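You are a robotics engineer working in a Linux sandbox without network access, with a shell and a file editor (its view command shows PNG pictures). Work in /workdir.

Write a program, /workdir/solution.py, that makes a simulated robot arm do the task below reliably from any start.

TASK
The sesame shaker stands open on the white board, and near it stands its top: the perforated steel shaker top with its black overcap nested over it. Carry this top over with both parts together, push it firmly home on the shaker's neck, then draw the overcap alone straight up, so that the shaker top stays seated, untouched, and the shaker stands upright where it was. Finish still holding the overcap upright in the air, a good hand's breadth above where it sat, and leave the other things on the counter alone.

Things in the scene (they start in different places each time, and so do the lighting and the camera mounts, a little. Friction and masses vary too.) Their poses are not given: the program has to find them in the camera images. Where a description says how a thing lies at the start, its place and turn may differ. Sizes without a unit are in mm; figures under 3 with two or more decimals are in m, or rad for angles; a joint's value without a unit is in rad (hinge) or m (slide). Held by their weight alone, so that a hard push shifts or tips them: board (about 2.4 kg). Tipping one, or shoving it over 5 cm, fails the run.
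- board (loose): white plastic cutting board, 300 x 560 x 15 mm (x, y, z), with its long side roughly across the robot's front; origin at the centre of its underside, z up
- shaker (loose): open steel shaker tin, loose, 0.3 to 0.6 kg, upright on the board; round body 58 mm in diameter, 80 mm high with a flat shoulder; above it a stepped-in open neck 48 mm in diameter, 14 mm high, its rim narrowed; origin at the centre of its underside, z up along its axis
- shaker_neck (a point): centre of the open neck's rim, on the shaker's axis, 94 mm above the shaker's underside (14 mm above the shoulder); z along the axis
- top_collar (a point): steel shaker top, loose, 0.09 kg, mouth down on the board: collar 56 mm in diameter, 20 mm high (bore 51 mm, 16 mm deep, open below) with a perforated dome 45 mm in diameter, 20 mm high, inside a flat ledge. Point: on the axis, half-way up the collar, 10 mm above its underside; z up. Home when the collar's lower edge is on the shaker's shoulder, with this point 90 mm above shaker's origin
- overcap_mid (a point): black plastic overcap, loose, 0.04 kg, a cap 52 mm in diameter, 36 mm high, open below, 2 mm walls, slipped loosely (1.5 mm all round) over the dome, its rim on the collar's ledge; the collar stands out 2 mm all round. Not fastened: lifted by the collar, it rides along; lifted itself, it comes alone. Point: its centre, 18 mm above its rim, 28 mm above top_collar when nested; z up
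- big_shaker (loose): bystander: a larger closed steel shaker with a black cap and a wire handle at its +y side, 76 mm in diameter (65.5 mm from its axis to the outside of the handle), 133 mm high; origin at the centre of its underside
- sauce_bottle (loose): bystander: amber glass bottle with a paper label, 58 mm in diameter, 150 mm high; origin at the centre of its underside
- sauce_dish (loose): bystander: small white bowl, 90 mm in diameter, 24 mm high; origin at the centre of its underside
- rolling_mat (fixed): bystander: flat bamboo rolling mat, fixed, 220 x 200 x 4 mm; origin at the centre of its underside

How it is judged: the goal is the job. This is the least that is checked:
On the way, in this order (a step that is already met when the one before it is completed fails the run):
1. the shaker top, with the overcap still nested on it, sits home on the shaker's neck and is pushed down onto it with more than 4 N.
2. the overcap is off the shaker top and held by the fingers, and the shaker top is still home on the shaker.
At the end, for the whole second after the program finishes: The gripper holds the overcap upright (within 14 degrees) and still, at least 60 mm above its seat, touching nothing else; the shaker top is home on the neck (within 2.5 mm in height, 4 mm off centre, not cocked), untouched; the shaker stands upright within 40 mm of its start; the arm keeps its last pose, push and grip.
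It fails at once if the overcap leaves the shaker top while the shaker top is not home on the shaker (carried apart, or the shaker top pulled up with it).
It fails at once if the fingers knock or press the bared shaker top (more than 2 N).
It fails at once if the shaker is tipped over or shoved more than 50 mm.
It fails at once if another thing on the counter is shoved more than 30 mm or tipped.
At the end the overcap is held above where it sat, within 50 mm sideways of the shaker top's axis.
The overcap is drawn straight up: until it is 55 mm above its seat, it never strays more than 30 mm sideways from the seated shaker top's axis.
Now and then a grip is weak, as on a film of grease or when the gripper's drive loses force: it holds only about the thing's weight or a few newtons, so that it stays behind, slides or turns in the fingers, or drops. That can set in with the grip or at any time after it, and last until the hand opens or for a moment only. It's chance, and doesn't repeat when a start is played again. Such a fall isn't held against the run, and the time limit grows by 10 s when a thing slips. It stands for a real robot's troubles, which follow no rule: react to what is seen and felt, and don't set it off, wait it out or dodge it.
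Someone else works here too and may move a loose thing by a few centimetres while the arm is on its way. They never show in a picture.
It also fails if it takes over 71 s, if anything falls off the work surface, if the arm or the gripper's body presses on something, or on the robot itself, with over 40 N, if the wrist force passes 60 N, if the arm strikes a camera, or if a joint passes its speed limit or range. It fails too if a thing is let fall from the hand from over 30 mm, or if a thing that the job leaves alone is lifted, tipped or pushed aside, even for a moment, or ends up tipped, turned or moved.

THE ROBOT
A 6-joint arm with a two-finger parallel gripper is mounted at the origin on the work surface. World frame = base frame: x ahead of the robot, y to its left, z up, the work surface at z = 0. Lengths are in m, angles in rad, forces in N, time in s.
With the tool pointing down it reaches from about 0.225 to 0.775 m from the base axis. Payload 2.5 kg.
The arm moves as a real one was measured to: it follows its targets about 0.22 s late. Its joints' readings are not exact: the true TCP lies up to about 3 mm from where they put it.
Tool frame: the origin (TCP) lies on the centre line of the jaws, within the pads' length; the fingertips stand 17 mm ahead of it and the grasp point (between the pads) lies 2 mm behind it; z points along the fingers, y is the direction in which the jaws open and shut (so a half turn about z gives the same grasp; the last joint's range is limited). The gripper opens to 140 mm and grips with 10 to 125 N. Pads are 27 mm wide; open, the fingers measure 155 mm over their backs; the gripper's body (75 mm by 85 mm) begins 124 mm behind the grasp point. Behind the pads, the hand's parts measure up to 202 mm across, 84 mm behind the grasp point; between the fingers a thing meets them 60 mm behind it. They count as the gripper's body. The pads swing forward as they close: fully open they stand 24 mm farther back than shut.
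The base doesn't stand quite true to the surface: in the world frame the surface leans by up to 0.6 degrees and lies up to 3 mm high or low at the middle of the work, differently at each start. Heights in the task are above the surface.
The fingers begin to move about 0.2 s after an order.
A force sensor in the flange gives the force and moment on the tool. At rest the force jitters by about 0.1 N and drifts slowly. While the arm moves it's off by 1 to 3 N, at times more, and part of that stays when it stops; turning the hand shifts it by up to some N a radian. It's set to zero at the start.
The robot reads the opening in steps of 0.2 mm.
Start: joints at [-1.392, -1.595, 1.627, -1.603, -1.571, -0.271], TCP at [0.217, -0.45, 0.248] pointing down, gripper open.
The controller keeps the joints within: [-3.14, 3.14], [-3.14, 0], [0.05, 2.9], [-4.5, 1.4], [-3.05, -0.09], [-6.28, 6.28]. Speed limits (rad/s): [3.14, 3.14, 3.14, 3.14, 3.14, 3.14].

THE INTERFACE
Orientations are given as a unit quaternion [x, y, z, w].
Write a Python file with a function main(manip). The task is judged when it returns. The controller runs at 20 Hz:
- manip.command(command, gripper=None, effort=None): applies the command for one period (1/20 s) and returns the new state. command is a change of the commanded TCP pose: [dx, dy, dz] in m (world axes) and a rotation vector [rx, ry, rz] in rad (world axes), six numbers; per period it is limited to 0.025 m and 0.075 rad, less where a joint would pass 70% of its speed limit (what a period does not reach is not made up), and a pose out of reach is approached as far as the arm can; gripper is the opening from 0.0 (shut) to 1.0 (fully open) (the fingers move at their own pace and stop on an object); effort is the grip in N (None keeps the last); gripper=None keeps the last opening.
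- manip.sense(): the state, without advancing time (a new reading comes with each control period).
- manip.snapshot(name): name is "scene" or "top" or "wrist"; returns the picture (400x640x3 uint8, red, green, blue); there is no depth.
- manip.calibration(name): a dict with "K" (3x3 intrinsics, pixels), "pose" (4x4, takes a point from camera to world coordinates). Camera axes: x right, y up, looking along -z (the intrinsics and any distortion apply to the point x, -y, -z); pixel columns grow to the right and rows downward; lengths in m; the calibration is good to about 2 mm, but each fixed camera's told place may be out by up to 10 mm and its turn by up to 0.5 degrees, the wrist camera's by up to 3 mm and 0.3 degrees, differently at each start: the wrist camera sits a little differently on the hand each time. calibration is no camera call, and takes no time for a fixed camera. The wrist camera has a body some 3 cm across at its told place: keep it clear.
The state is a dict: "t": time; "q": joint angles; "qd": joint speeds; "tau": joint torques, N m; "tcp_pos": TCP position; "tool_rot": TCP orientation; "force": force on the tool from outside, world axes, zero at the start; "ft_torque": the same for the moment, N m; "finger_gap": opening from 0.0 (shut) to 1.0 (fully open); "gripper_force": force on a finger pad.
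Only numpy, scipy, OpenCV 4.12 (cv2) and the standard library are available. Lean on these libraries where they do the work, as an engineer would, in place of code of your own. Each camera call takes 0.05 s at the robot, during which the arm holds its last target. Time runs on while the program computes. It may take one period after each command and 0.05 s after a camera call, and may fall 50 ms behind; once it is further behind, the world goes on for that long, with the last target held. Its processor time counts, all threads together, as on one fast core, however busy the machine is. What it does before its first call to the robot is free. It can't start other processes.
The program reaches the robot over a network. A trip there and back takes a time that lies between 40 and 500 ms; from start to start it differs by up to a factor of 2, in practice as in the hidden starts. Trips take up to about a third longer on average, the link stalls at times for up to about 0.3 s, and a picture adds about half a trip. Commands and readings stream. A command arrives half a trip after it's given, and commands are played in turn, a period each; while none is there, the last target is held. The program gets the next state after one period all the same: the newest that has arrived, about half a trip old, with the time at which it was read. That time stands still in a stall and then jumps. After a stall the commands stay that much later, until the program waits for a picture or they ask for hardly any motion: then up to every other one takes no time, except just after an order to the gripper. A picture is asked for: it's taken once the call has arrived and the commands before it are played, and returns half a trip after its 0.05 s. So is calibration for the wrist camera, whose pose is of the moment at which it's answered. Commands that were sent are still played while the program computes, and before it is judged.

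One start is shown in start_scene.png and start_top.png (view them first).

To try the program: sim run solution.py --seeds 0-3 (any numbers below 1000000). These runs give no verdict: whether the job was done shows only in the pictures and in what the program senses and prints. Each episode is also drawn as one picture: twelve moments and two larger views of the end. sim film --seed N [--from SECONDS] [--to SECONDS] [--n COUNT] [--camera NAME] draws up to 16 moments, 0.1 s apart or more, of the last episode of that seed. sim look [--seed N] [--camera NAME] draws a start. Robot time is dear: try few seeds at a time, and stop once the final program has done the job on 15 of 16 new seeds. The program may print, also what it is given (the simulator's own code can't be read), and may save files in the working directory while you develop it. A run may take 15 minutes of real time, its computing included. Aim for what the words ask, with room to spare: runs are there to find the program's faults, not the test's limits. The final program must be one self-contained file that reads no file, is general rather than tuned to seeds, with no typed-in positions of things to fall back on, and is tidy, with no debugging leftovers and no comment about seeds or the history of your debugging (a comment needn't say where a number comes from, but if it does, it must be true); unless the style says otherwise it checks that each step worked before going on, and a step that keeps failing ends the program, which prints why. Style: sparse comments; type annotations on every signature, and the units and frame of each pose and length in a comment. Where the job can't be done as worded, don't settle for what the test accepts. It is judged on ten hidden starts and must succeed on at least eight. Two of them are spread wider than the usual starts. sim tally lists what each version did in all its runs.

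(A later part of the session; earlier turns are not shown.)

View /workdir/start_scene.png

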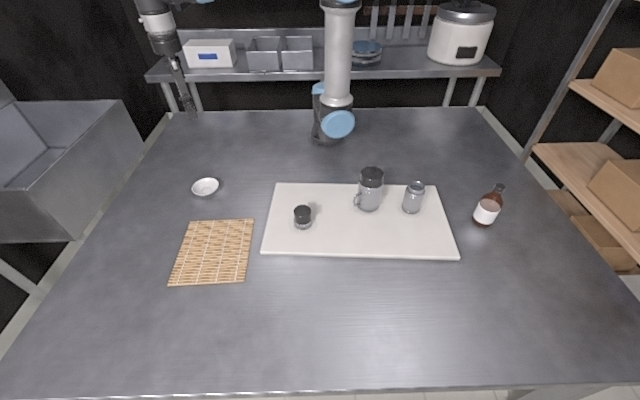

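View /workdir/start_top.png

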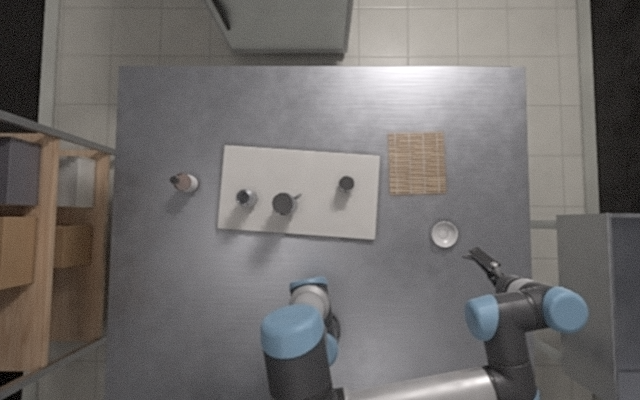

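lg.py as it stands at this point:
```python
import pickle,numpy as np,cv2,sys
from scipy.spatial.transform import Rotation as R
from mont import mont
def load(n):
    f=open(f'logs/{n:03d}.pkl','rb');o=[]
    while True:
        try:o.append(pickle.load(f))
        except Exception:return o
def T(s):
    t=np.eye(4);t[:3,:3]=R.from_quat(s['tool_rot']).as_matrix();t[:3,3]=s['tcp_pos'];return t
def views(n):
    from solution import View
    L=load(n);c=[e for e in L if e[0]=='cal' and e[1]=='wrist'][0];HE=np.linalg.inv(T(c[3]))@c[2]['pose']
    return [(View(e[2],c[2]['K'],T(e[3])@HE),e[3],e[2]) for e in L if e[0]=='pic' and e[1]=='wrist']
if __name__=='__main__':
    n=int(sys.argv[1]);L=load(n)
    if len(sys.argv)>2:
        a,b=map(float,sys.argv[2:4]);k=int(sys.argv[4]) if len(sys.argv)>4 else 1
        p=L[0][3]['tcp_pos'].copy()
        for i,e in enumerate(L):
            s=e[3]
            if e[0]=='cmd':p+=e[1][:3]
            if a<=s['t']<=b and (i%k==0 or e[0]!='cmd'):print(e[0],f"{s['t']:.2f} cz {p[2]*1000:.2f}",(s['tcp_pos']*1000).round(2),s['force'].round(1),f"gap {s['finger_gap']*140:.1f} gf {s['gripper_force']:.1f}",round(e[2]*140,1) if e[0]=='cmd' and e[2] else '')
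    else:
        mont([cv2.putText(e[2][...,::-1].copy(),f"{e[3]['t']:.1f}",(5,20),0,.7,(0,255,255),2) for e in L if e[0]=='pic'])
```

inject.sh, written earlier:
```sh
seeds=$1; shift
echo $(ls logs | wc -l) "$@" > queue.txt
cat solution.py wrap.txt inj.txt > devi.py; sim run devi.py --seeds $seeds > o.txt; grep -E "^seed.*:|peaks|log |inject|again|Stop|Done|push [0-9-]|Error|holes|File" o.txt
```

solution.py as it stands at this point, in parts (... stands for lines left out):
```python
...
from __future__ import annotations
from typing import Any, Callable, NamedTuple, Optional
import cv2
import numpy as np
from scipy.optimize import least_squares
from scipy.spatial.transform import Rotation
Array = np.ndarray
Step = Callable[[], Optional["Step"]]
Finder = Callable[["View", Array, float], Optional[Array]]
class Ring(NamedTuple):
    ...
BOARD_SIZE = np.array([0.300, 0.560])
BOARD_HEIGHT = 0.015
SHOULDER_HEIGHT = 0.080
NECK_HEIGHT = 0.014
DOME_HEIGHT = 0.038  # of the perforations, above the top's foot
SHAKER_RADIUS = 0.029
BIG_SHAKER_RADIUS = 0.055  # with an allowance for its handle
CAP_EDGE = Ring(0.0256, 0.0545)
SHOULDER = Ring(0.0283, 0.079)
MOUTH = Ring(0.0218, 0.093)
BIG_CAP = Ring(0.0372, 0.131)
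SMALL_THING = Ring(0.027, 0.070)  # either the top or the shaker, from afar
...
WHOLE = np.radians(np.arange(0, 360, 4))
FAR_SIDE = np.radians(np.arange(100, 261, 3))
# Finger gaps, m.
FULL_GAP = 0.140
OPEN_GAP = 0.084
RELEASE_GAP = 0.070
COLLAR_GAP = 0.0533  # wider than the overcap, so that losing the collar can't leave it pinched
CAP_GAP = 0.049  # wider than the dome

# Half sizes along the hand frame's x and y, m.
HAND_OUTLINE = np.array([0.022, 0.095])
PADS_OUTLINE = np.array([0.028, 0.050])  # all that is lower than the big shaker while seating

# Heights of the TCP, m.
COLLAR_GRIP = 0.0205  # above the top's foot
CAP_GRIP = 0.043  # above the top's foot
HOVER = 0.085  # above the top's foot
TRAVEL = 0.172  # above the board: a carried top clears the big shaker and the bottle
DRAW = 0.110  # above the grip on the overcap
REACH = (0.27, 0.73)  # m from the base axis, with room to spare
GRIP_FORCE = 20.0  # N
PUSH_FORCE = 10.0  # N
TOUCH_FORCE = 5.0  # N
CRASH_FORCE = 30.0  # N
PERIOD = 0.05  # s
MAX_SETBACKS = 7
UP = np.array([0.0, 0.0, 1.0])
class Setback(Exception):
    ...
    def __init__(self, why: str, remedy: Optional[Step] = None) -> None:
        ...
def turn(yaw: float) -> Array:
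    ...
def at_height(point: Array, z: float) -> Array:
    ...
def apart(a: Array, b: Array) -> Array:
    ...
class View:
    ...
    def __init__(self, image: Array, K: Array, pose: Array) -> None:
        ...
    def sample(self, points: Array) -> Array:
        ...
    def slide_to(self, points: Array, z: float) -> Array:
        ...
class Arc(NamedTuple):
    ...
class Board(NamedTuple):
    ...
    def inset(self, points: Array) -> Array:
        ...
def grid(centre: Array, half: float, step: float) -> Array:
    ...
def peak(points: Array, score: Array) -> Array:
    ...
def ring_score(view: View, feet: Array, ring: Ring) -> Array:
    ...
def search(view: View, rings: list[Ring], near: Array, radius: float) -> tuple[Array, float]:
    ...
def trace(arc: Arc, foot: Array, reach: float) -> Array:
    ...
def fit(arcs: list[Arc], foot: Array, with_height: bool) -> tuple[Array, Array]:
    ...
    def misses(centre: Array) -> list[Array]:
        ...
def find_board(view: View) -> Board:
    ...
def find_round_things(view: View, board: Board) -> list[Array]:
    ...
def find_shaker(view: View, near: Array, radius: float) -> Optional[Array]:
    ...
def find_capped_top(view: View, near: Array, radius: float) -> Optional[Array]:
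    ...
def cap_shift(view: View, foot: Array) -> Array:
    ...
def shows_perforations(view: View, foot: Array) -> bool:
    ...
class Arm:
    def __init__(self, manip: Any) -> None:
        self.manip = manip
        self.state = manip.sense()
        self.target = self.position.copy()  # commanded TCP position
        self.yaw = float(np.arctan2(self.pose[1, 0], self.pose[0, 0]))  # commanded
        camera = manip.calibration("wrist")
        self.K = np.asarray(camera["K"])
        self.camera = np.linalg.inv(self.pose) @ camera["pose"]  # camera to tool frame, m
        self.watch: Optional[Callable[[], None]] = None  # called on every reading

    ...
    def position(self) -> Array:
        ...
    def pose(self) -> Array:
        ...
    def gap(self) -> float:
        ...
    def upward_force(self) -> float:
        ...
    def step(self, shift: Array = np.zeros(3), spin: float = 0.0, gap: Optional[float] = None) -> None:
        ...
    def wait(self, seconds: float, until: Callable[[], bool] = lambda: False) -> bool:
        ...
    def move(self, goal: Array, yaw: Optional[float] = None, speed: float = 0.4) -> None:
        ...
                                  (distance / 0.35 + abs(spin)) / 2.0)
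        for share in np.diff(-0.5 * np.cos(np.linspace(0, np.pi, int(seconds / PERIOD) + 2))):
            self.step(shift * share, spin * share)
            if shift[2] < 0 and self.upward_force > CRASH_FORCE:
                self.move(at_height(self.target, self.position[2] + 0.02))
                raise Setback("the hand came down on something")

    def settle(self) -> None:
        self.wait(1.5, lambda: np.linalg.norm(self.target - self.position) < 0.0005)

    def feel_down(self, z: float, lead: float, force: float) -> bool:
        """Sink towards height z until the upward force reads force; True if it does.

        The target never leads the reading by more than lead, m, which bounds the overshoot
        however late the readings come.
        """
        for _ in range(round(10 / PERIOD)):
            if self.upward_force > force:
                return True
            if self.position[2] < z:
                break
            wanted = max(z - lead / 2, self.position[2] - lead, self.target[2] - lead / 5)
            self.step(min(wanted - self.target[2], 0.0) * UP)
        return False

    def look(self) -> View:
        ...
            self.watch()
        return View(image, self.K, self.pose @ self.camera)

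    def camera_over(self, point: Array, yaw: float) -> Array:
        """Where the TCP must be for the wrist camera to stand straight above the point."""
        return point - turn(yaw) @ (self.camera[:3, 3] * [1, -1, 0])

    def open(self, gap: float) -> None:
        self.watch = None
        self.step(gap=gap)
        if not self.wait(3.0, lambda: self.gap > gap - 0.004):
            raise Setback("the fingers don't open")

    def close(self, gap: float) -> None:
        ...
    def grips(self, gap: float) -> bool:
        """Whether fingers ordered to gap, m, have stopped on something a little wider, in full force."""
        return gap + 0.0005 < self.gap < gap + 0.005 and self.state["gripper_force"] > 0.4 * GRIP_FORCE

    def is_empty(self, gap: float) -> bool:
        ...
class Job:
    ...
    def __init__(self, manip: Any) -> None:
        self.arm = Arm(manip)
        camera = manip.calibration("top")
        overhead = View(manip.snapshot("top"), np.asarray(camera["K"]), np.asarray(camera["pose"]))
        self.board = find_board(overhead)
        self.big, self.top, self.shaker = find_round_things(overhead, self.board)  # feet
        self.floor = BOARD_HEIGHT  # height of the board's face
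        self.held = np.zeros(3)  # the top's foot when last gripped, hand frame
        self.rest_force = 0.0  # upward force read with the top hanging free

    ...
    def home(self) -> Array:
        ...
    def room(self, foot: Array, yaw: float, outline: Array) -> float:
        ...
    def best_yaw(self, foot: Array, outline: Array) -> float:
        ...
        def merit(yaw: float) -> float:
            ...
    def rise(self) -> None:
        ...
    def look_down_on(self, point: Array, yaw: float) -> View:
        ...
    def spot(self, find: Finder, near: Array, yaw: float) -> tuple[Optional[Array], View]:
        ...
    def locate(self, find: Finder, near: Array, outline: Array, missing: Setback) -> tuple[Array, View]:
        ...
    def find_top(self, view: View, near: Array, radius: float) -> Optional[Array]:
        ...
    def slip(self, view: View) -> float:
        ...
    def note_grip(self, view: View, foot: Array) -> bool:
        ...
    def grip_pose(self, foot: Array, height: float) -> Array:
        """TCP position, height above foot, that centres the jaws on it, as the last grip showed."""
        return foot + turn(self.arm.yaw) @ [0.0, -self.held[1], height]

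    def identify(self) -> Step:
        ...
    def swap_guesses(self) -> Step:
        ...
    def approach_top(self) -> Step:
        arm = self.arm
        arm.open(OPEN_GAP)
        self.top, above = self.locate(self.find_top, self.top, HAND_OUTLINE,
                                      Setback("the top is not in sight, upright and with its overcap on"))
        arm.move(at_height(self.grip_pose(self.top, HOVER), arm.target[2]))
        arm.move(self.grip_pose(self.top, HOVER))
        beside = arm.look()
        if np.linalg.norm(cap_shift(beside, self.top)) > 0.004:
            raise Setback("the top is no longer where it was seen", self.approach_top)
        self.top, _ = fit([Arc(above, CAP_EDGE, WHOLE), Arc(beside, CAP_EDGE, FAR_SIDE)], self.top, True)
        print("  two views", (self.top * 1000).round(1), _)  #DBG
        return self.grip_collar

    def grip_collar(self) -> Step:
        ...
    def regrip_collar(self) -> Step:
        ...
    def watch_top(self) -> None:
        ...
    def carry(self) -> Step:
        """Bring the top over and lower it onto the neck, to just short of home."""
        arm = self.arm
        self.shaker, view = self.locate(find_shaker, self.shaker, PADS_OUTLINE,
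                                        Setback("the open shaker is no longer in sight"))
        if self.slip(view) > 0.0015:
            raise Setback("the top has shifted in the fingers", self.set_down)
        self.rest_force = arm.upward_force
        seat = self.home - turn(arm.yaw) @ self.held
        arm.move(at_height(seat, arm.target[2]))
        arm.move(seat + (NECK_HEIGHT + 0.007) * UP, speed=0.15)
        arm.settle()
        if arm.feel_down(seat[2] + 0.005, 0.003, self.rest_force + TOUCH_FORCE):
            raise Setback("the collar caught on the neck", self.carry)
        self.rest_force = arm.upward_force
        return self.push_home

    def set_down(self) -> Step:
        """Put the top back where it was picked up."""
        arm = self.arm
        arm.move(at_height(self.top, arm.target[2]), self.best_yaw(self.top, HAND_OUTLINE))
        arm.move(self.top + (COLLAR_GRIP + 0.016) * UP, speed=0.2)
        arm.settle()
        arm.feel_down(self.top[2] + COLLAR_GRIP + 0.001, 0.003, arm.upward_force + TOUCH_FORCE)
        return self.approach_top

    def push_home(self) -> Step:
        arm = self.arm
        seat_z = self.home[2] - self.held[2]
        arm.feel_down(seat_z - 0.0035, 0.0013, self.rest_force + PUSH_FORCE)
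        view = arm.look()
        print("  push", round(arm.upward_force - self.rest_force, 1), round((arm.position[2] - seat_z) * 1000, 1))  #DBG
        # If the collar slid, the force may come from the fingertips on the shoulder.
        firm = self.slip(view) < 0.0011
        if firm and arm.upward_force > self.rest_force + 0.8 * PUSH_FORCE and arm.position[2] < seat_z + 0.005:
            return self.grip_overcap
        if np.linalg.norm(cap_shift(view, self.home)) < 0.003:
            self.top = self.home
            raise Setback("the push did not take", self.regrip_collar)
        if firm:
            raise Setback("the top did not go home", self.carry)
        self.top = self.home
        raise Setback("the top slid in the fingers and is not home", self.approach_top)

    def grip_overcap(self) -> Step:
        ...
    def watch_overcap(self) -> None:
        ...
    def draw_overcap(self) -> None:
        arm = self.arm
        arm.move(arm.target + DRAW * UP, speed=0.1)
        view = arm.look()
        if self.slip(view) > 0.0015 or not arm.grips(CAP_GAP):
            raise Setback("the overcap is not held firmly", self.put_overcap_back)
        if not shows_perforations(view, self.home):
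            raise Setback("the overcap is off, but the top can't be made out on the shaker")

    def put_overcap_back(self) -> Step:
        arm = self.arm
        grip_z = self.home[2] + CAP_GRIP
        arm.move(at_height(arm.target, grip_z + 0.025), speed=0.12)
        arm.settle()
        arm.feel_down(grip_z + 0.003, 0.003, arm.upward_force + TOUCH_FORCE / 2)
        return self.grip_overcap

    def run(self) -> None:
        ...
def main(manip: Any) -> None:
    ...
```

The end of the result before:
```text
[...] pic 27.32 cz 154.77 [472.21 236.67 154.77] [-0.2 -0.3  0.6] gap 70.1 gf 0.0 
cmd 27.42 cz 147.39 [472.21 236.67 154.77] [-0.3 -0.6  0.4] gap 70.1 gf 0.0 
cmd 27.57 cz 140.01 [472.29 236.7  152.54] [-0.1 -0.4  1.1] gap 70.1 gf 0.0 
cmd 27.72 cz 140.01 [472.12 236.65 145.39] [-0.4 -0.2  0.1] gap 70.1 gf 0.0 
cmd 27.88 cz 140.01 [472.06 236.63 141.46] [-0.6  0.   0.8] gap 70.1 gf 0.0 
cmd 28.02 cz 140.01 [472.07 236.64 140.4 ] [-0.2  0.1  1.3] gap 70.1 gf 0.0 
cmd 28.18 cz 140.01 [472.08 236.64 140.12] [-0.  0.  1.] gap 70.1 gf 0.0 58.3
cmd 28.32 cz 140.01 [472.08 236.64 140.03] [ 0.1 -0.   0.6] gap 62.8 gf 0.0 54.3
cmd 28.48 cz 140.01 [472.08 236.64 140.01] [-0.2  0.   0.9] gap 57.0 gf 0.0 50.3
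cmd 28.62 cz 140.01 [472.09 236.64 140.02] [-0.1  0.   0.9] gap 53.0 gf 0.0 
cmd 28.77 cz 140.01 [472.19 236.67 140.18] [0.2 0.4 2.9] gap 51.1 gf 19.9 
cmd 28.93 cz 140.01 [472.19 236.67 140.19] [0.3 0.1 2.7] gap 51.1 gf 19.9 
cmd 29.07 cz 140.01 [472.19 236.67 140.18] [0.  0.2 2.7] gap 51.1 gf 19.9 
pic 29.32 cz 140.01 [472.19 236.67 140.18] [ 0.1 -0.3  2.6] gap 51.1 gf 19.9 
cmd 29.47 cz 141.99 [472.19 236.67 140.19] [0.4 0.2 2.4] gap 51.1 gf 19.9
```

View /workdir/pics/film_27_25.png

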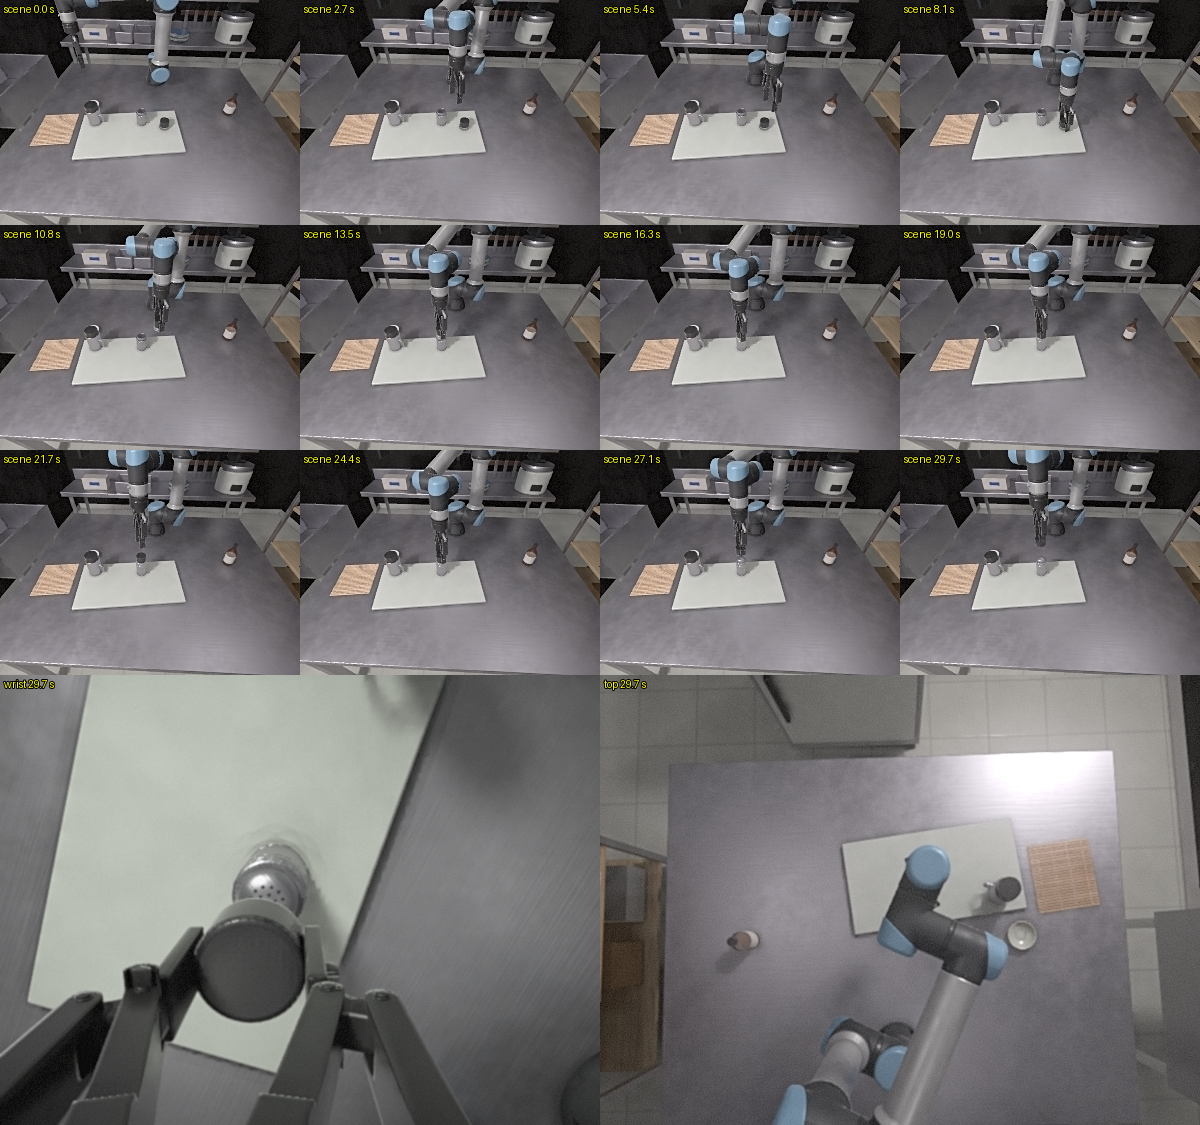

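```bash
cd /workdir; python3 - <<'E'
s=open('solution.py').read()
a=s.index('    def settle(');b=s.index('    def feel_down(')
s=s[:a]+'''    def settle(self) -> None:
        """Wait for the arm, and make up what the controller cut from a move near the end of its reach."""
        def arrived() -> bool:
            return bool(np.linalg.norm(self.target - self.position) < 0.0005)

        if not self.wait(2.5, arrived) and self.upward_force < TOUCH_FORCE:
            goal, self.target = self.target, self.position.copy()
            self.move(goal, speed=0.05)
            self.wait(2.5, arrived)

'''+s[b:]
s=s.replace("feel_down(seat[2] + 0.005, 0.003","feel_down(seat[2] + 0.005, 0.0025").replace("COLLAR_GRIP + 0.001, 0.003,","COLLAR_GRIP + 0.001, 0.0025,").replace("grip_z + 0.003, 0.003,","grip_z + 0.003, 0.0025,")
open('solution.py','w').write(s)
s=open('inj.txt').read()
s=s.replace("'slide': ('carry', lambda h, n: n >= 2, 56.3, 4),","'slide': ('carry', lambda h, n: n >= 0, 56.3, 3),\n 'moved': ('', None,0,0),'miss6': ('', None,0,0),'miss30': ('', None,0,0),'miss3': ('', None,0,0),")
s=s.replace("s.left = 0; s.done = False;","s.left = 0; s.done = False; _stage['sc'] = s.name;")
s=s.replace("        _stage.update(name=name, n=0, h=0.0); return f(self)","""        if _stage['sc'] == 'moved' and not _stage.get(name):
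            _stage[name] = 1; d = turn(self.arm.yaw) @ [-0.045, 0.02, 0]
            if name == 'carry': self.shaker = self.shaker + d
            if name == 'approach_top': self.top = self.top + d
        _stage.update(name=name, n=0, h=0.0); return f(self)""")
s+='''
_loc = Job.locate
def _locate(self, *a):
    foot, view = _loc(self, *a)
    if _stage['name'] == 'carry' and _stage['sc'].startswith('miss') and not _stage.get('missed'):
        _stage['missed'] = 1; foot = foot + np.array([0.8, 0.6, 0]) * int(_stage['sc'][4:]) / 1000
    return foot, view
Job.locate = _locate
'''
open('inj.txt','w').write(s)
E
bash inject.sh 41,56,64,74,98 slide moved miss6 miss30 miss3
```

```text
seed 41: stopped at 0.21 s: the program stopped with an error, or used up its computing time (0.21 s)
  peaks (forces smoothed over 0.04 s; joint_speed as a share of its limit): {'wrist_N': 0.02, 'joint_speed': 0.0}
      File "/workdir/devi.py", line 723, in main
      File "/workdir/devi.py", line 652, in main
      File "/workdir/devi.py", line 640, in run
      File "/workdir/devi.py", line 503, in identify
      File "/workdir/devi.py", line 310, in step
      File "/workdir/devi.py", line 714, in command
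    TypeError: 'NoneType' object is not callable
    log 26
    inject moved
seed 56: stopped at 0.18 s: the program stopped with an error, or used up its computing time (0.18 s)
  peaks (forces smoothed over 0.04 s; joint_speed as a share of its limit): {'wrist_N': 0.01, 'joint_speed': 0.0}
      File "/workdir/devi.py", line 723, in main
      File "/workdir/devi.py", line 652, in main
      File "/workdir/devi.py", line 640, in run
      File "/workdir/devi.py", line 503, in identify
      File "/workdir/devi.py", line 310, in step
      File "/workdir/devi.py", line 714, in command
    TypeError: 'NoneType' object is not callable
    log 28
    inject miss30
seed 64: ran (26.39 s, 0.57 s of it while the program computed)
  peaks (forces smoothed over 0.04 s; joint_speed as a share of its limit): {'wrist_N': 13.6, 'joint_speed': 0.4}
    log 25
    inject slide
      push 14.6 -0.5
      holes 8
    Done: the top is pushed home and the overcap is held above it.
seed 74: stopped at 0.22 s: the program stopped with an error, or used up its computing time (0.22 s)
  peaks (forces smoothed over 0.04 s; joint_speed as a share of its limit): {'wrist_N': 0.02, 'joint_speed': 0.0}
      File "/workdir/devi.py", line 723, in main
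      File "/workdir/devi.py", line 652, in main
      File "/workdir/devi.py", line 640, in run
      File "/workdir/devi.py", line 503, in identify
      File "/workdir/devi.py", line 310, in step
      File "/workdir/devi.py", line 714, in command
    TypeError: 'NoneType' object is not callable
    log 27
    inject miss6
seed 98: stopped at 0.17 s: the program stopped with an error, or used up its computing time (0.17 s)
  peaks (forces smoothed over 0.04 s; joint_speed as a share of its limit): {'wrist_N': 0.02, 'joint_speed': 0.0}
      File "/workdir/devi.py", line 723, in main
      File "/workdir/devi.py", line 652, in main
      File "/workdir/devi.py", line 640, in run
      File "/workdir/devi.py", line 503, in identify
      File "/workdir/devi.py", line 310, in step
      File "/workdir/devi.py", line 714, in command
    TypeError: 'NoneType' object is not callable
    log 29
    inject miss3
seed 64 drawn, picture: /workdir/pics/film_32_64.png
```

```bash
cd /workdir; grep shift o.txt; sed -i "s/('', None,0,0)/('never', None,0,0)/g; s/n >= 0, 56.3, 3)/n >= 2, 56.3, 2)/" inj.txt; bash inject.sh 41,56,67,74,98 slide moved miss6 miss30 miss3
```

```text
        self.state = self.manip.command(np.r_[shift, 0.0, 0.0, spin], **grip)
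        self.state = self.manip.command(np.r_[shift, 0.0, 0.0, spin], **grip)
      shift [-0.39  0.91  0.  ] [1.] 0.78
      shift [0.39 0.27 0.  ] [0.96] 0.52
      shift [ 0.01 -0.04  0.  ] [0.98] 0.41
      shift [-0.03  0.09  0.  ] [1.] 0.42
      shift [ 0.33 -0.03  0.  ] [1.] 0.72
      shift [-0.2   0.12  0.  ] [0.91] 0.53
      shift [ 0.04 -0.01  0.  ] [0.91] 0.5
        self.state = self.manip.command(np.r_[shift, 0.0, 0.0, spin], **grip)
        self.state = self.manip.command(np.r_[shift, 0.0, 0.0, spin], **grip)
seed 41: ran (44.13 s, 0.61 s of it while the program computed)
  peaks (forces smoothed over 0.04 s; joint_speed as a share of its limit): {'wrist_N': 18.79, 'joint_speed': 0.35}
    log 30
    inject slide
    15.5 s: the top has shifted in the fingers; trying again
      push 14.0 -0.9
      holes 8
    Done: the top is pushed home and the overcap is held above it.
seed 56: ran (36.78 s, 0.72 s of it while the program computed)
  peaks (forces smoothed over 0.04 s; joint_speed as a share of its limit): {'wrist_N': 14.96, 'joint_speed': 0.34}
    log 32
    inject miss6
    10.6 s: the top slipped out of the fingers; trying again
    22.3 s: the collar caught on the neck; trying again
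      push 15.8 -1.6
      holes 8
    Done: the top is pushed home and the overcap is held above it.
seed 67: ran (29.46 s, 0.69 s of it while the program computed)
  peaks (forces smoothed over 0.04 s; joint_speed as a share of its limit): {'wrist_N': 19.19, 'joint_speed': 0.43}
    log 33
    inject miss30
    15.2 s: the collar caught on the neck; trying again
      push 20.3 -1.0
      holes 6
    Done: the top is pushed home and the overcap is held above it.
seed 74: ran (29.03 s, 0.57 s of it while the program computed)
  peaks (forces smoothed over 0.04 s; joint_speed as a share of its limit): {'wrist_N': 16.98, 'joint_speed': 0.36}
    log 31
    inject moved
      push 17.5 -0.4
      holes 7
    Done: the top is pushed home and the overcap is held above it.
seed 98: ran (29.93 s, 0.63 s of it while the program computed)
  peaks (forces smoothed over 0.04 s; joint_speed as a share of its limit): {'wrist_N': 20.96, 'joint_speed': 0.43}
    log 34
    inject miss3
    16.1 s: the collar caught on the neck; trying again
      push 22.2 1.3
      holes 8
    Done: the top is pushed home and the overcap is held above it.
seed 41 drawn, picture: /workdir/pics/film_37_41.png
seed 56 drawn, picture: /workdir/pics/film_37_56.png
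seed 67 drawn, picture: /workdir/pics/film_37_67.png
seed 74 drawn, picture: /workdir/pics/film_37_74.png
seed 98 drawn, picture: /workdir/pics/film_37_98.png
```

```bash
cd /workdir; sed -n '/^seed 41:/,/^seed 67:/p' o.txt | cut -c1-120; python3 lg.py 32 8.8 11 2; python3 lg.py 30
```

View /workdir/m.png

```text
seed 41: ran (44.13 s, 0.61 s of it while the program computed)
  peaks (forces smoothed over 0.04 s; joint_speed as a share of its limit): {'wrist_N': 18.79, 'joint_speed': 0.35}
  printed:
    log 30
    inject slide
      board Board(centre=array([0.5961, 0.1187, 0.015 ]), yaw=np.float64(0.10471975511965978)) 0.5418147
    0.0 identify
    4.7 look; big [584.  27.  15.] 0.09 [584.  89.  15.] yaw -1.12
      shaker [575.7 327.2  16. ] [1.   0.58] 0.67
    4.7 approach_top
    7.3 look; big [599.  75.  16.] 0.45 [584.  89.  15.] yaw -1.12
      top [658.9 -73.6  18.4] [0.93] 0.8
      room 0.061 0.02
      shift [-0.47  0.76  0.  ] [1.] 0.81
      two views [658.7 -73.5  19.9] [0.9556 1.    ]
    9.0 grip_collar
      shift [-0.45 -0.25  0.  ] [0.94] 0.47
      held [ -0.05  -0.62 -20.76] 54.7 19.9
    11.6 carry
    15.5 look; big [581.  29.  16.] 0.09 [584.  89.  15.] yaw -1.12
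      shaker [575.5 327.2  16.6] [1.   0.53] 0.65
      room 0.077 0.02
      shift [ 0.04 -7.68  0.  ] [0.8] 0.54
    15.5 s: the top has shifted in the fingers; trying again
    15.5 set_down
    20.0 approach_top
    22.8 look; big [601.  74.  16.] 0.33 [584.  89.  15.] yaw -1.12
      top [657.7 -74.7  18.9] [1.] 0.82
      room 0.062 0.02
      shift [-0.17  0.12  0.  ] [1.] 0.82
      two views [657.6 -74.7  19.2] [1. 1.]
    24.4 grip_collar
      shift [-0.58 -0.19  0.  ] [1.] 0.49
      held [ -0.16  -1.35 -20.76] 54.7 20.0
    27.0 carry
    30.9 look; big [578.  33.  16.] 0.09 [584.  89.  15.] yaw -1.12
      shaker [575.5 327.2  16.1] [1.   0.52] 0.65
      room 0.077 0.02
      shift [ 0.   -0.04  0.  ] [0.96] 0.44
    34.9 push_home
      push 14.0 -0.9
      shift [-0.02 -0.01  0.  ] [1.] 0.49
    37.1 grip_overcap
      shift [ 0.41 -0.32  0.  ] [1.] 0.72
      shift [ 0.5  -0.32  0.  ] [0.93] 0.57
      held [  0.5   -1.12 -43.17] 51.3 20.0
    40.3 draw_overcap
      shift [0.01 0.05 0.  ] [0.89] 0.56
      holes 8
    Done: the top is pushed home and the overcap is held above it.
seed 56: ran (36.78 s, 0.72 s of it while the program computed)
  peaks (forces smoothed over 0.04 s; joint_speed as a share of its limit): {'wrist_N': 14.96, 'joint_speed': 0.34}
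  printed:
    log 32
    inject miss6
      board Board(centre=array([ 0.5169, -0.034 ,  0.015 ]), yaw=np.float64(0.13962634015954636)) 0.56268585
    0.0 identify
    3.8 look; big [ 476. -193.   15.] 0.05 [ 541. -166.   15.] yaw -1.44
      shaker [600.9  64.9  13.7] [0.97 0.81] 0.6
    3.8 approach_top
    5.6 look; big [ 607. -160.   14.] 0.14 [ 541. -166.   15.] yaw -0.7
      top [529.  124.3  11.1] [0.99] 0.76
      room 0.042 0.02
      shift [-0.86  0.66  0.  ] [1.] 0.68
      two views [528.8 124.2  13.2] [0.9556 1.    ]
    7.3 grip_collar
      shift [-1.28 -0.29  0.  ] [0.94] 0.31
      held [ -0.81  -1.08 -20.53] 55.2 12.0
    10.1 carry
    10.6 s: the top slipped out of the fingers; trying again
    10.6 approach_top
    12.9 look; big [ 601. -151.   14.] 0.12 [ 541. -166.   15.] yaw -0.7
      top [527.7 123.4  11.2] [0.99] 0.75
      room 0.043 0.02
      shift [-0.96  0.54  0.  ] [1.] 0.68
      two views [527.5 123.3  13.1] [0.9556 1.    ]
    14.6 grip_collar
      shift [-0.87 -0.61  0.  ] [1.] 0.31
      held [ -0.38  -2.19 -20.69] 54.7 19.9
    17.1 carry
    19.3 look; big [ 565. -148.   14.] 0.22 [ 541. -166.   15.] yaw -0.49
      shaker [605.   65.2  14. ] [1.   0.78] 0.59
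      room 0.047 0.02
      shift [-0.15 -0.13  0.  ] [0.98] 0.41
    22.3 s: the collar caught on the neck; trying again
    22.3 carry
    23.9 look; big [ 556. -143.   14.] 0.36 [ 541. -166.   15.] yaw -0.18
      shaker [605.7  66.1  14.7] [1.   0.78] 0.58
      room 0.056 0.02
      shift [-0.14 -0.15  0.  ] [1.] 0.47
    27.7 push_home
      push 15.8 -1.6
      shift [ 0.   -0.08  0.  ] [0.98] 0.47
    29.9 grip_overcap
      shift [ 1.11 -0.46  0.  ] [1.] 0.72
      shift [ 1.38 -0.11  0.  ] [0.91] 0.5
      held [  1.27  -2.06 -43.19] 51.5 19.9
    33.0 draw_overcap
      shift [-0.11 -0.12  0.  ] [0.89] 0.52
      holes 8
    Done: the top is pushed home and the overcap is held above it.
seed 67: ran (29.46 s, 0.69 s of it while the program computed)
cmd 8.89 cz 33.69 [528.82 124.21  33.87] [0.7 2.  0.3] gap 84.0 gf 0.0 64.0
cmd 8.99 cz 33.69 [528.82 124.21  33.76] [1.1 1.8 0.4] gap 84.0 gf 0.0 61.3
cmd 9.09 cz 33.69 [528.83 124.2   33.72] [ 1.   1.6 -0. ] gap 78.1 gf 0.0 58.6
cmd 9.19 cz 33.69 [528.82 124.21  33.7 ] [1.2 1.6 0.4] gap 62.8 gf 0.0 56.0
cmd 9.29 cz 33.69 [528.83 124.21  33.69] [1.2 1.6 0.3] gap 60.1 gf 0.0 53.3
cmd 9.39 cz 33.69 [528.85 124.22  33.71] [1.  1.6 0.7] gap 57.5 gf 0.0 
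cmd 9.49 cz 33.69 [528.95 124.21  33.87] [0.3 1.3 3.8] gap 55.2 gf 14.8 
cmd 9.59 cz 33.69 [528.99 124.21  33.93] [-0.3  1.4  4.1] gap 54.9 gf 19.7 
cmd 9.69 cz 33.69 [528.95 124.21  33.85] [0.6 1.  1.2] gap 54.9 gf 19.7 
cmd 9.79 cz 33.69 [528.86 124.21  33.75] [0.8 1.2 1.4] gap 54.9 gf 17.0 
cmd 9.89 cz 33.69 [528.85 124.21  33.72] [0.8 1.1 0.5] gap 55.2 gf 12.2 
pic 10.08 cz 33.69 [528.85 124.21  33.72] [0.9 1.2 0.5] gap 55.2 gf 12.0 
cmd 10.18 cz 36.28 [528.85 124.21  33.72] [1.  1.2 0.5] gap 55.2 gf 12.0 
cmd 10.28 cz 43.87 [528.72 124.22  33.91] [ 1.   1.3 -1. ] gap 55.2 gf 11.9 
cmd 10.38 cz 55.95 [528.64 124.21  35.91] [ 0.8  1.5 -1.2] gap 55.2 gf 11.3 
cmd 10.48 cz 71.69 [528.64 124.21  41.31] [ 1.1  2.3 -1.7] gap 55.2 gf 9.7 
cmd 10.58 cz 90.02 [528.74 124.18  50.65] [-0.2 -0.1 -0.2] gap 54.1 gf 2.4 
cmd 10.68 cz 99.77 [528.98 124.2   63.73] [ 1.3  1.  -2.1] gap 53.3 gf 0.0 84.0
cmd 10.78 cz 99.77 [529.29 124.2   79.23] [1.1 2.1 0. ] gap 53.3 gf 0.0 
cmd 10.88 cz 99.77 [529.39 124.21  90.37] [0.6 1.2 1. ] gap 53.3 gf 0.0 
cmd 10.98 cz 99.77 [529.16 124.21  95.75] [0.9 1.7 0.5] gap 75.6 gf 0.0
```

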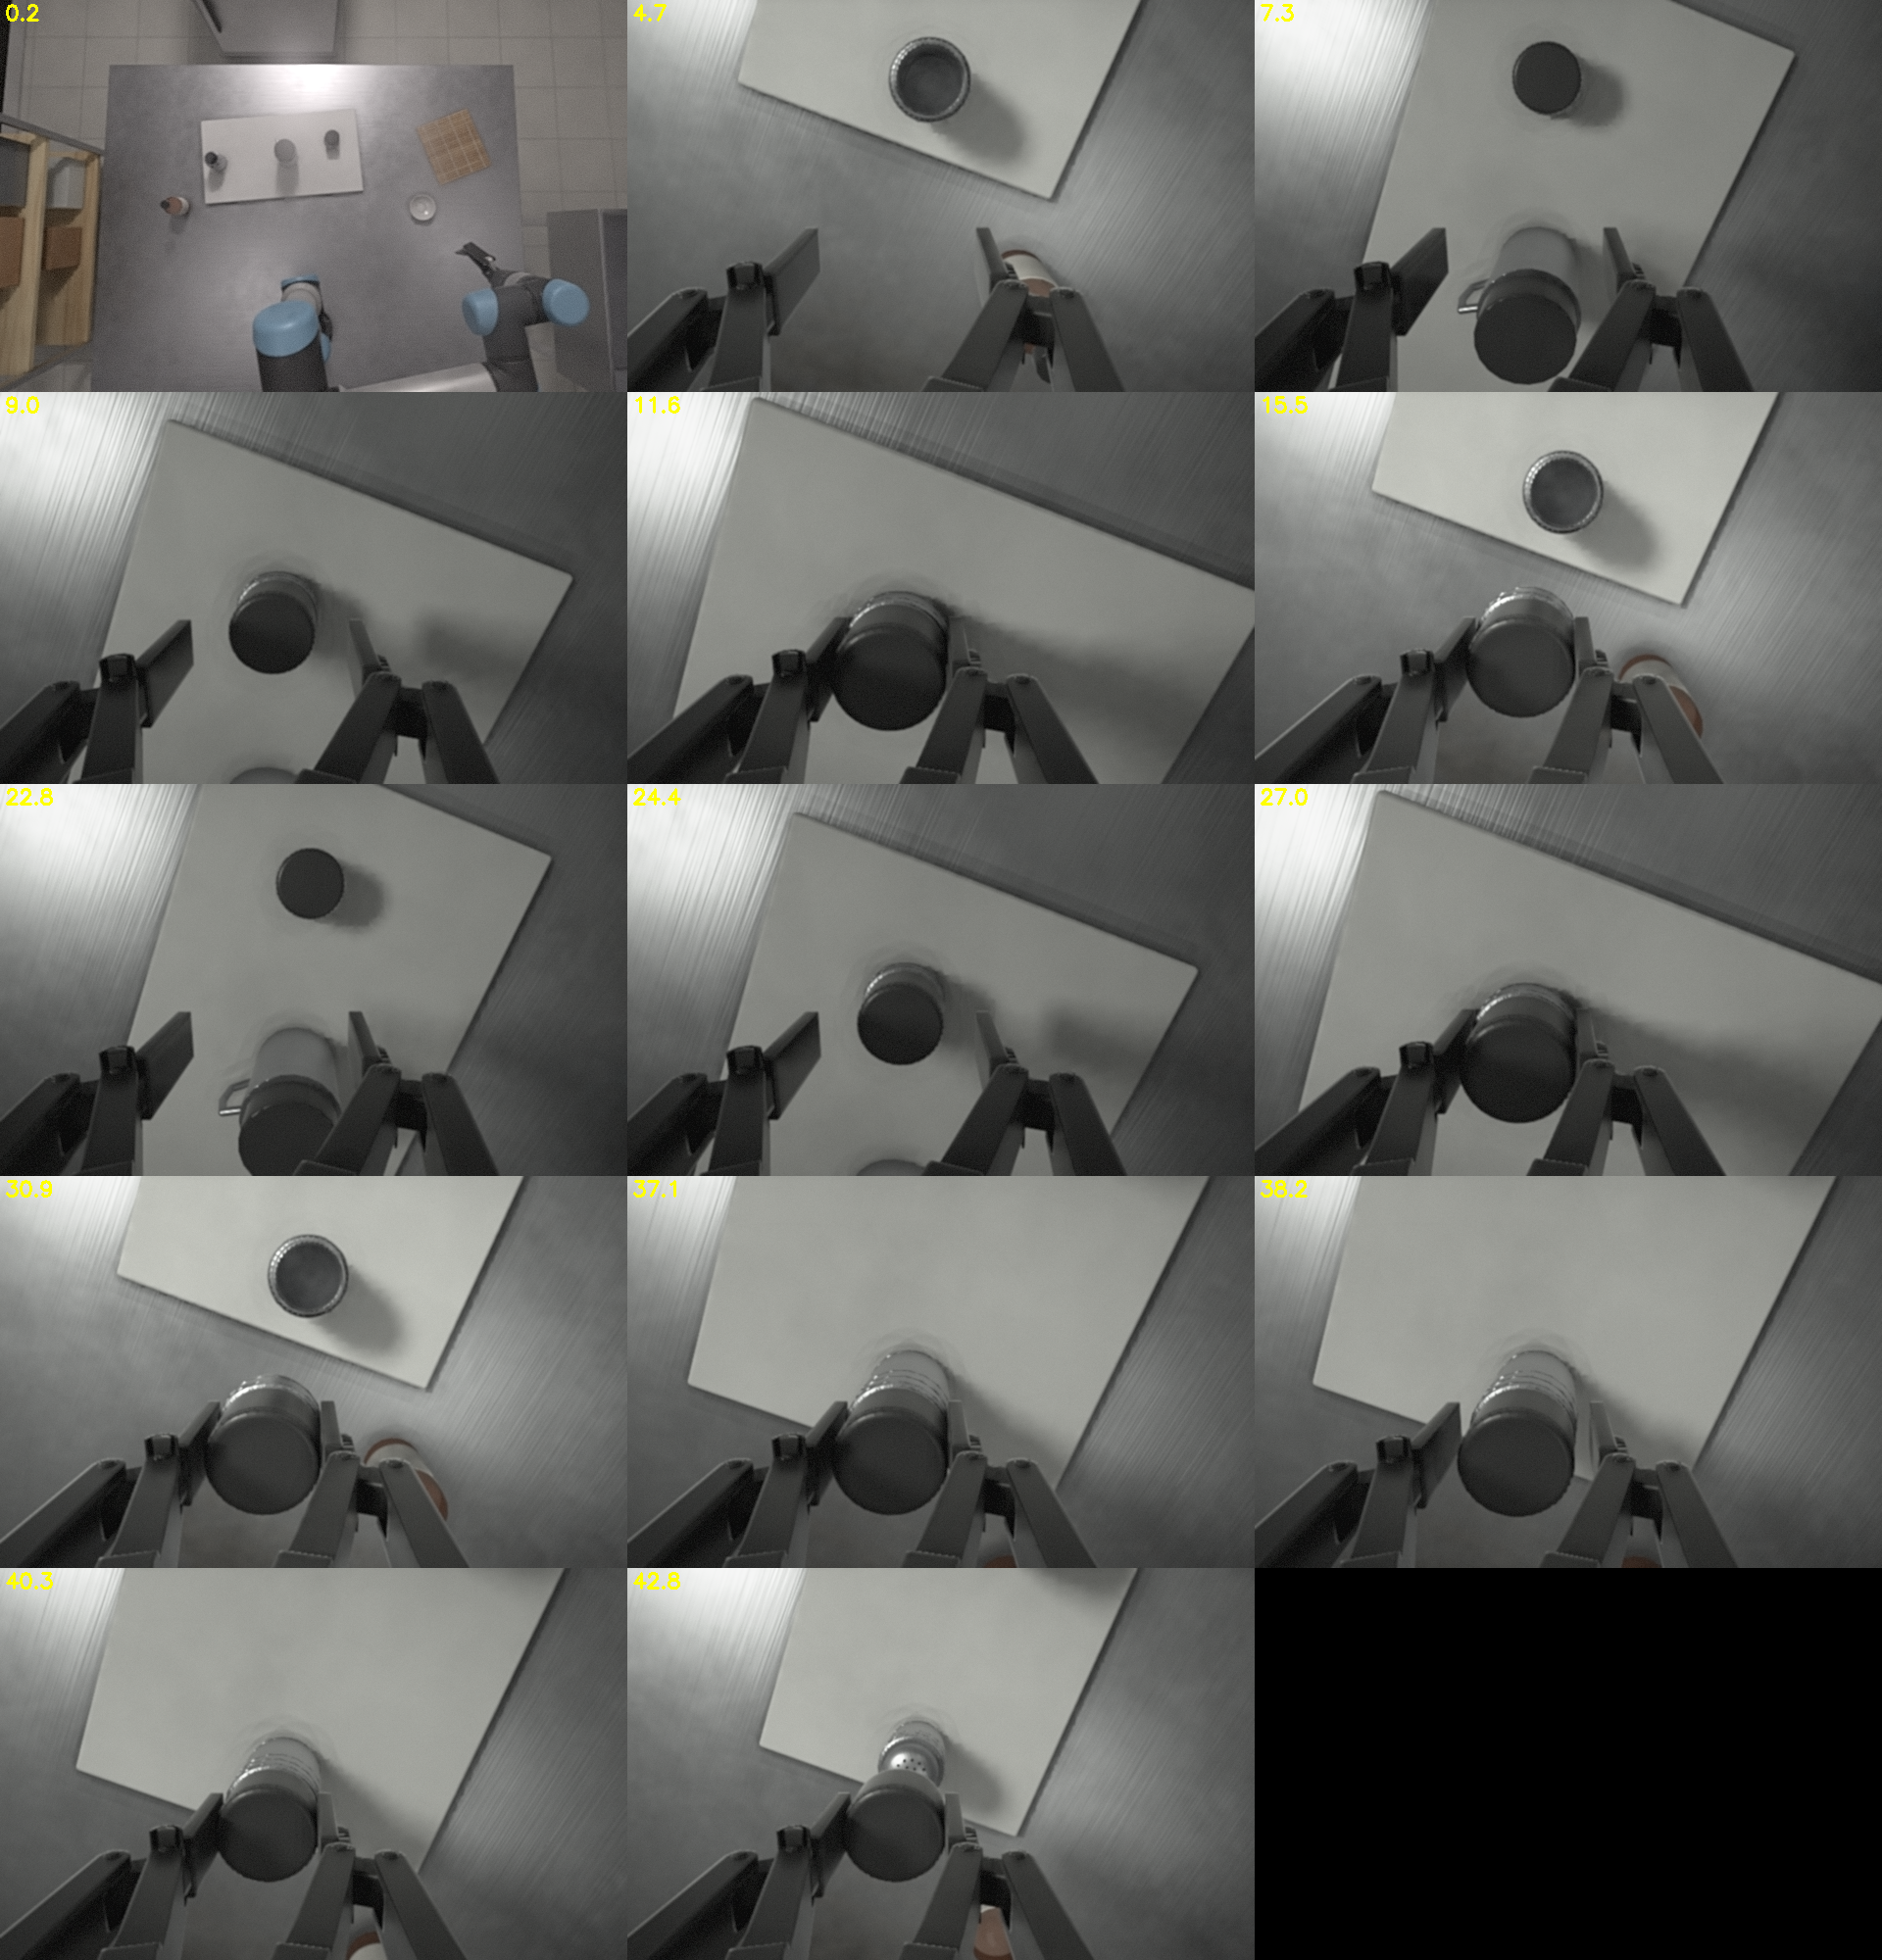

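```bash
cd /workdir; cat > t12.py <<'E'
from lg import *
import solution as S,glob
from solution import *
S.print=lambda *a:None
for n in range(4,len(glob.glob('logs/*'))):
    V=views(n)
    if len(V)<5: continue
    prof=[];one=[]
    ys=np.arange(-.006,.006,.0001)
    for v,s,im in V:
        if s['gripper_force']>.5: break
        if abs(s['finger_gap']-.6)>.003: continue
        t=T(s);A=turn(np.arctan2(t[1,0],t[0,0]))
        P=[]
        for side in (-1,1):
            x,y=np.meshgrid(np.arange(-.007,.0071,.001),side*(.042+ys),indexing='ij')
            p=v.sample(s['tcp_pos']+np.dstack([x,y,0*x-.010])@A.T)
            P.append(-np.gradient(cv2.GaussianBlur(p,(13,1),3).mean(0)))
        prof.append(P); e=ys[np.argmax(P,1)]; one.append(round(500*(e[1]-e[0]),1))
    e=ys[np.argmax(np.sum(prof[-2:],0),1)]
    v,s,im=V[-1];t=T(s);A=turn(np.arctan2(t[1,0],t[0,0]))
    ref=cap_shift(v,s['tcp_pos']-.0432*UP)@A
    print(n,round(500*(e[1]-e[0]),2),'cap grip',round(ref[1]*1000,2),'width',round(1000*e.sum(),1),np.array(one),np.sum(prof[-2:],0).max(1).round(1))
E
python3 t12.py
```

```text
4 -3.55 cap grip -1.88 width 3.5 [-1.9  1.2 -1.9] [ 1.1 11.2]
5 -1.7 cap grip -2.03 width 1.6 [-3.1 -1.7 -1.7] [ 4.8 12.9]
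6 -2.4 cap grip -0.38 width 5.2 [-0.2 -2.3 -2.5] [ 2.5 10.6]
7 -3.25 cap grip -1.37 width 3.9 [-2.8 -3.1 -3.1 -1.4] [1.9 8.8]
8 -0.45 cap grip -0.71 width 1.5 [-0.4 -0.5 -0.5] [6.7 9.9]
9 -2.7 cap grip -3.01 width 1.2 [-2.7 -2.7 -2.8] [ 6.1 11.1]
10 -3.65 cap grip -2.34 width 2.7 [-2.4 -2.4 -2.5 -2.5 -3.7 -3. ] [ 2.3 11.7]
11 -0.65 cap grip 0.92 width 3.3 [-0.5 -0.4 -0.7] [ 3.1 10. ]
12 -1.55 cap grip -1.89 width 0.9 [-1.6 -1.5 -1.6] [8.4 8.6]
13 2.05 cap grip 1.83 width 1.5 [0.5 2.1 2.1] [5.7 9.9]
14 -0.6 cap grip -0.61 width 1.4 [-0.5 -0.8 -0.6] [4.5 8.6]
15 -0.6 cap grip -0.81 width 1.4 [-0.5 -0.6 -0.6] [ 5.5 13.4]
16 -2.15 cap grip -1.33 width 3.3 [-1.3 -1.3 -2.2 -2.1] [ 1.6 11.1]
17 -1.7 cap grip -1.57 width 0.4 [-3.4 -1.7 -1.7] [ 8.4 11.4]
18 -1.4 cap grip -1.43 width 1.0 [-1.2 -1.4 -1.4] [ 8.2 11.5]
19 -0.85 cap grip -1.18 width 1.5 [-1.  -0.7 -2.2] [2.  6.4]
20 -3.5 cap grip -2.99 width 0.8 [-4.2 -3.2 -4.3] [1.5 8.9]
21 -0.3 cap grip -0.15 width 1.6 [ 1.7 -0.1 -0.9] [2.3 8.9]
22 1.25 cap grip 1.16 width 0.3 [-0.7  1.3  1.3] [ 5.4 14.5]
23 1.1 cap grip 0.97 width 0.8 [ 2.3 -0.4  1.1] [ 4.2 11.5]
24 0.0 cap grip 0.07 width 0.2 [-2.5  0.   0. ] [ 4.8 14. ]
25 -1.75 cap grip -0.05 width 3.7 [ 0.   0.1 -1.8] [2.  6.7]
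30 -2.5 cap grip -1.06 width 4.6 [-2.5 -1.  -2.5] [ 1.2 11.5]
31 -1.7 cap grip -1.55 width 0.0 [-1.7 -3.5 -1.7 -1.7] [ 4.2 11.3]
32 -2.05 cap grip -2.2 width 0.3 [-1.9 -1.9 -2.1] [4.5 7.4]
33 -2.95 cap grip -2.63 width 0.3 [-2.9 -3.  -2.9] [ 3.6 12.2]
34 0.4 cap grip 0.29 width 1.4 [-1.4  0.5  0.3] [7.6 8.6]
```

```bash
cd /workdir; python3 - <<'E'
s=open('solution.py').read()
s=s.replace('''    def open(self, gap: float) -> None:''','''    def jaw_centre(self, views: list[View]) -> float:
        """Where pictures taken at this yaw, with the fingers open, show the jaws' centre: hand frame y, m."""
        x, y = np.meshgrid(np.linspace(-0.007, 0.007, 15), np.arange(-0.0055, 0.0055, 0.0001), indexing="ij")
        points = OPEN_FINGERTIP + np.dstack([x, y, np.zeros_like(x)])
        rays = (points - self.camera_place) @ turn(self.yaw).T
        shade = sum(view.sample(view.eye + rays) for view in views)
        fall = -np.gradient(cv2.GaussianBlur(shade, (13, 1), 3).mean(axis=0))
        return float(y[0, fall.argmax()]) if fall.max() > 3 else 0.0

    def open(self, gap: float) -> None:''')
s=s.replace("""        self.watch: Optional""","""        self.camera_place = self.camera[:3, 3] * [1, -1, -1]  # hand frame, m
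        self.watch: Optional""")
s=s.replace("""        return point - turn(yaw) @ (self.camera[:3, 3] * [1, -1, 0])""","""        return point - turn(yaw) @ at_height(self.camera_place, 0.0)""")
s=s.replace("""# Half sizes along""","""# The inner edge of the fingertip farther from the camera, as it shows at OPEN_GAP; hand frame, m.
OPEN_FINGERTIP = np.array([0.0, 0.0425, -0.010])

# Half sizes along""")
s=s.replace("""        print("  two views",""","""        self.held[1] = arm.jaw_centre([above, beside])
        print("  jaw", self.held[1] * 1000)  #DBG
        print("  two views",""")
s=s.replace("that centres the jaws on it, as the last grip showed.","that centres the jaws on it.")
s=s.replace("# the top's foot when last gripped, hand frame","# where the foot of a gripped top shows, hand frame, m")
s=s.replace("> 0.4 * GRIP_FORCE","> 0.75 * GRIP_FORCE")
s=s.replace("""        if self.slip(view) > 0.0015:
            raise Setback("the top has shifted in the fingers", self.set_down)
        self.rest_force = arm.upward_force
        seat = self.home - turn(arm.yaw) @ self.held
        arm.move(at_height(seat, arm.target[2]))
""","""        shifted = self.slip(view) > MAX_SLIP
        self.rest_force = arm.upward_force
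        nudge = np.array([NUDGES[self.catches % len(NUDGES)], 0.0, 0.0])
        seat = self.home + turn(arm.yaw) @ (nudge - self.held)  # of the TCP
        arm.move(at_height(seat, arm.target[2]))
        if shifted and self.slip(arm.look()) > MAX_SLIP:  # a second look has another background
            raise Setback("the top has shifted in the fingers", self.set_down)
""")
s=s.replace("""            raise Setback("the collar caught""","""            self.catches += 1
            raise Setback("the collar caught""")
s=s.replace("if self.slip(view) > 0.0015 or","if self.slip(view) > MAX_SLIP or")
s=s.replace("""REACH = (""","""MAX_SLIP = 0.0015  # m, apparent shift of the overcap in the hand
NUDGES = (0.0, 0.0, 0.002, -0.002)  # m along the hand frame's x, for each try at the neck
REACH = (""")
s=s.replace("""        self.rest_force = 0.0  # upward force read with the top hanging free
""","""        self.rest_force = 0.0  # N, the upward force read without contact
        self.catches = 0  # times the collar caught on the neck
""")
s=s.replace("""        if firm and arm.upward_force > self.rest_force + 0.8 * PUSH_FORCE and arm.position[2] < seat_z + 0.005:
""","""        push = arm.upward_force - self.rest_force
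        if firm and push > 0.8 * PUSH_FORCE and arm.position[2] < seat_z + 0.005:
            print(f"{arm.state['t']:.1f} s: the top is pushed home with {push:.0f} N")
""")
s=s.replace("Done: the top is pushed home and the overcap is held above it.","Done: the overcap is held above the seated top.")
open('solution.py','w').write(s)
E
cat solution.py wrap.txt > dev.py; sim run dev.py --seeds 13,27,52,99 > o.txt; grep -E "^seed.*:|peaks|log |again|Stop|Done|push [0-9-]|Error|holes|jaw|held \[" o.txt
```

```text
seed 13: ran (25.19 s, 0.42 s of it while the program computed)
  peaks (forces smoothed over 0.04 s; joint_speed as a share of its limit): {'wrist_N': 16.17, 'joint_speed': 0.3}
    log 36
      jaw -2.599999999999992
      held [ -0.54  -2.43 -20.73] 54.9 19.7
      push 17.4 -0.5
      held [  0.57  -2.86 -43.17] 51.1 19.7
      holes 9
    Done: the overcap is held above the seated top.
seed 27: ran (29.6 s, 0.42 s of it while the program computed)
  peaks (forces smoothed over 0.04 s; joint_speed as a share of its limit): {'wrist_N': 14.75, 'joint_speed': 0.3}
    log 35
      jaw -3.5999999999999948
      held [ -0.56  -3.25 -20.7 ] 54.7 20.1
      push 16.0 -0.5
      held [ -1.36  -3.11 -43.03] 51.8 5.8
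    21.2 s: the grip on the overcap is poor; trying again
      held [ -1.24  -3.11 -43.02] 51.9 2.4
    23.5 s: the grip on the overcap is poor; trying again
      held [ -1.11  -3.14 -43.17] 51.1 19.9
      holes 9
    Done: the overcap is held above the seated top.
seed 52: ran (24.17 s, 0.53 s of it while the program computed)
  peaks (forces smoothed over 0.04 s; joint_speed as a share of its limit): {'wrist_N': 21.05, 'joint_speed': 0.27}
    log 38
      jaw -1.399999999999989
      held [ -0.39  -0.85 -20.69] 54.7 20.0
      push 21.9 0.7
      held [ -0.02  -0.59 -43.13] 51.3 19.8
      holes 7
    Done: the overcap is held above the seated top.
seed 99: ran (25.62 s, 0.46 s of it while the program computed)
  peaks (forces smoothed over 0.04 s; joint_speed as a share of its limit): {'wrist_N': 17.56, 'joint_speed': 0.35}
    log 37
      jaw -2.599999999999992
      held [ -0.35  -2.32 -20.69] 54.7 19.7
      push 18.1 -0.7
      held [  0.67  -2.32 -43.17] 51.3 19.8
      holes 5
    Done: the overcap is held above the seated top.
seed 13 drawn, picture: /workdir/pics/film_41_13.png
seed 27 drawn, picture: /workdir/pics/film_41_27.png
seed 52 drawn, picture: /workdir/pics/film_41_52.png
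seed 99 drawn, picture: /workdir/pics/film_41_99.png
```

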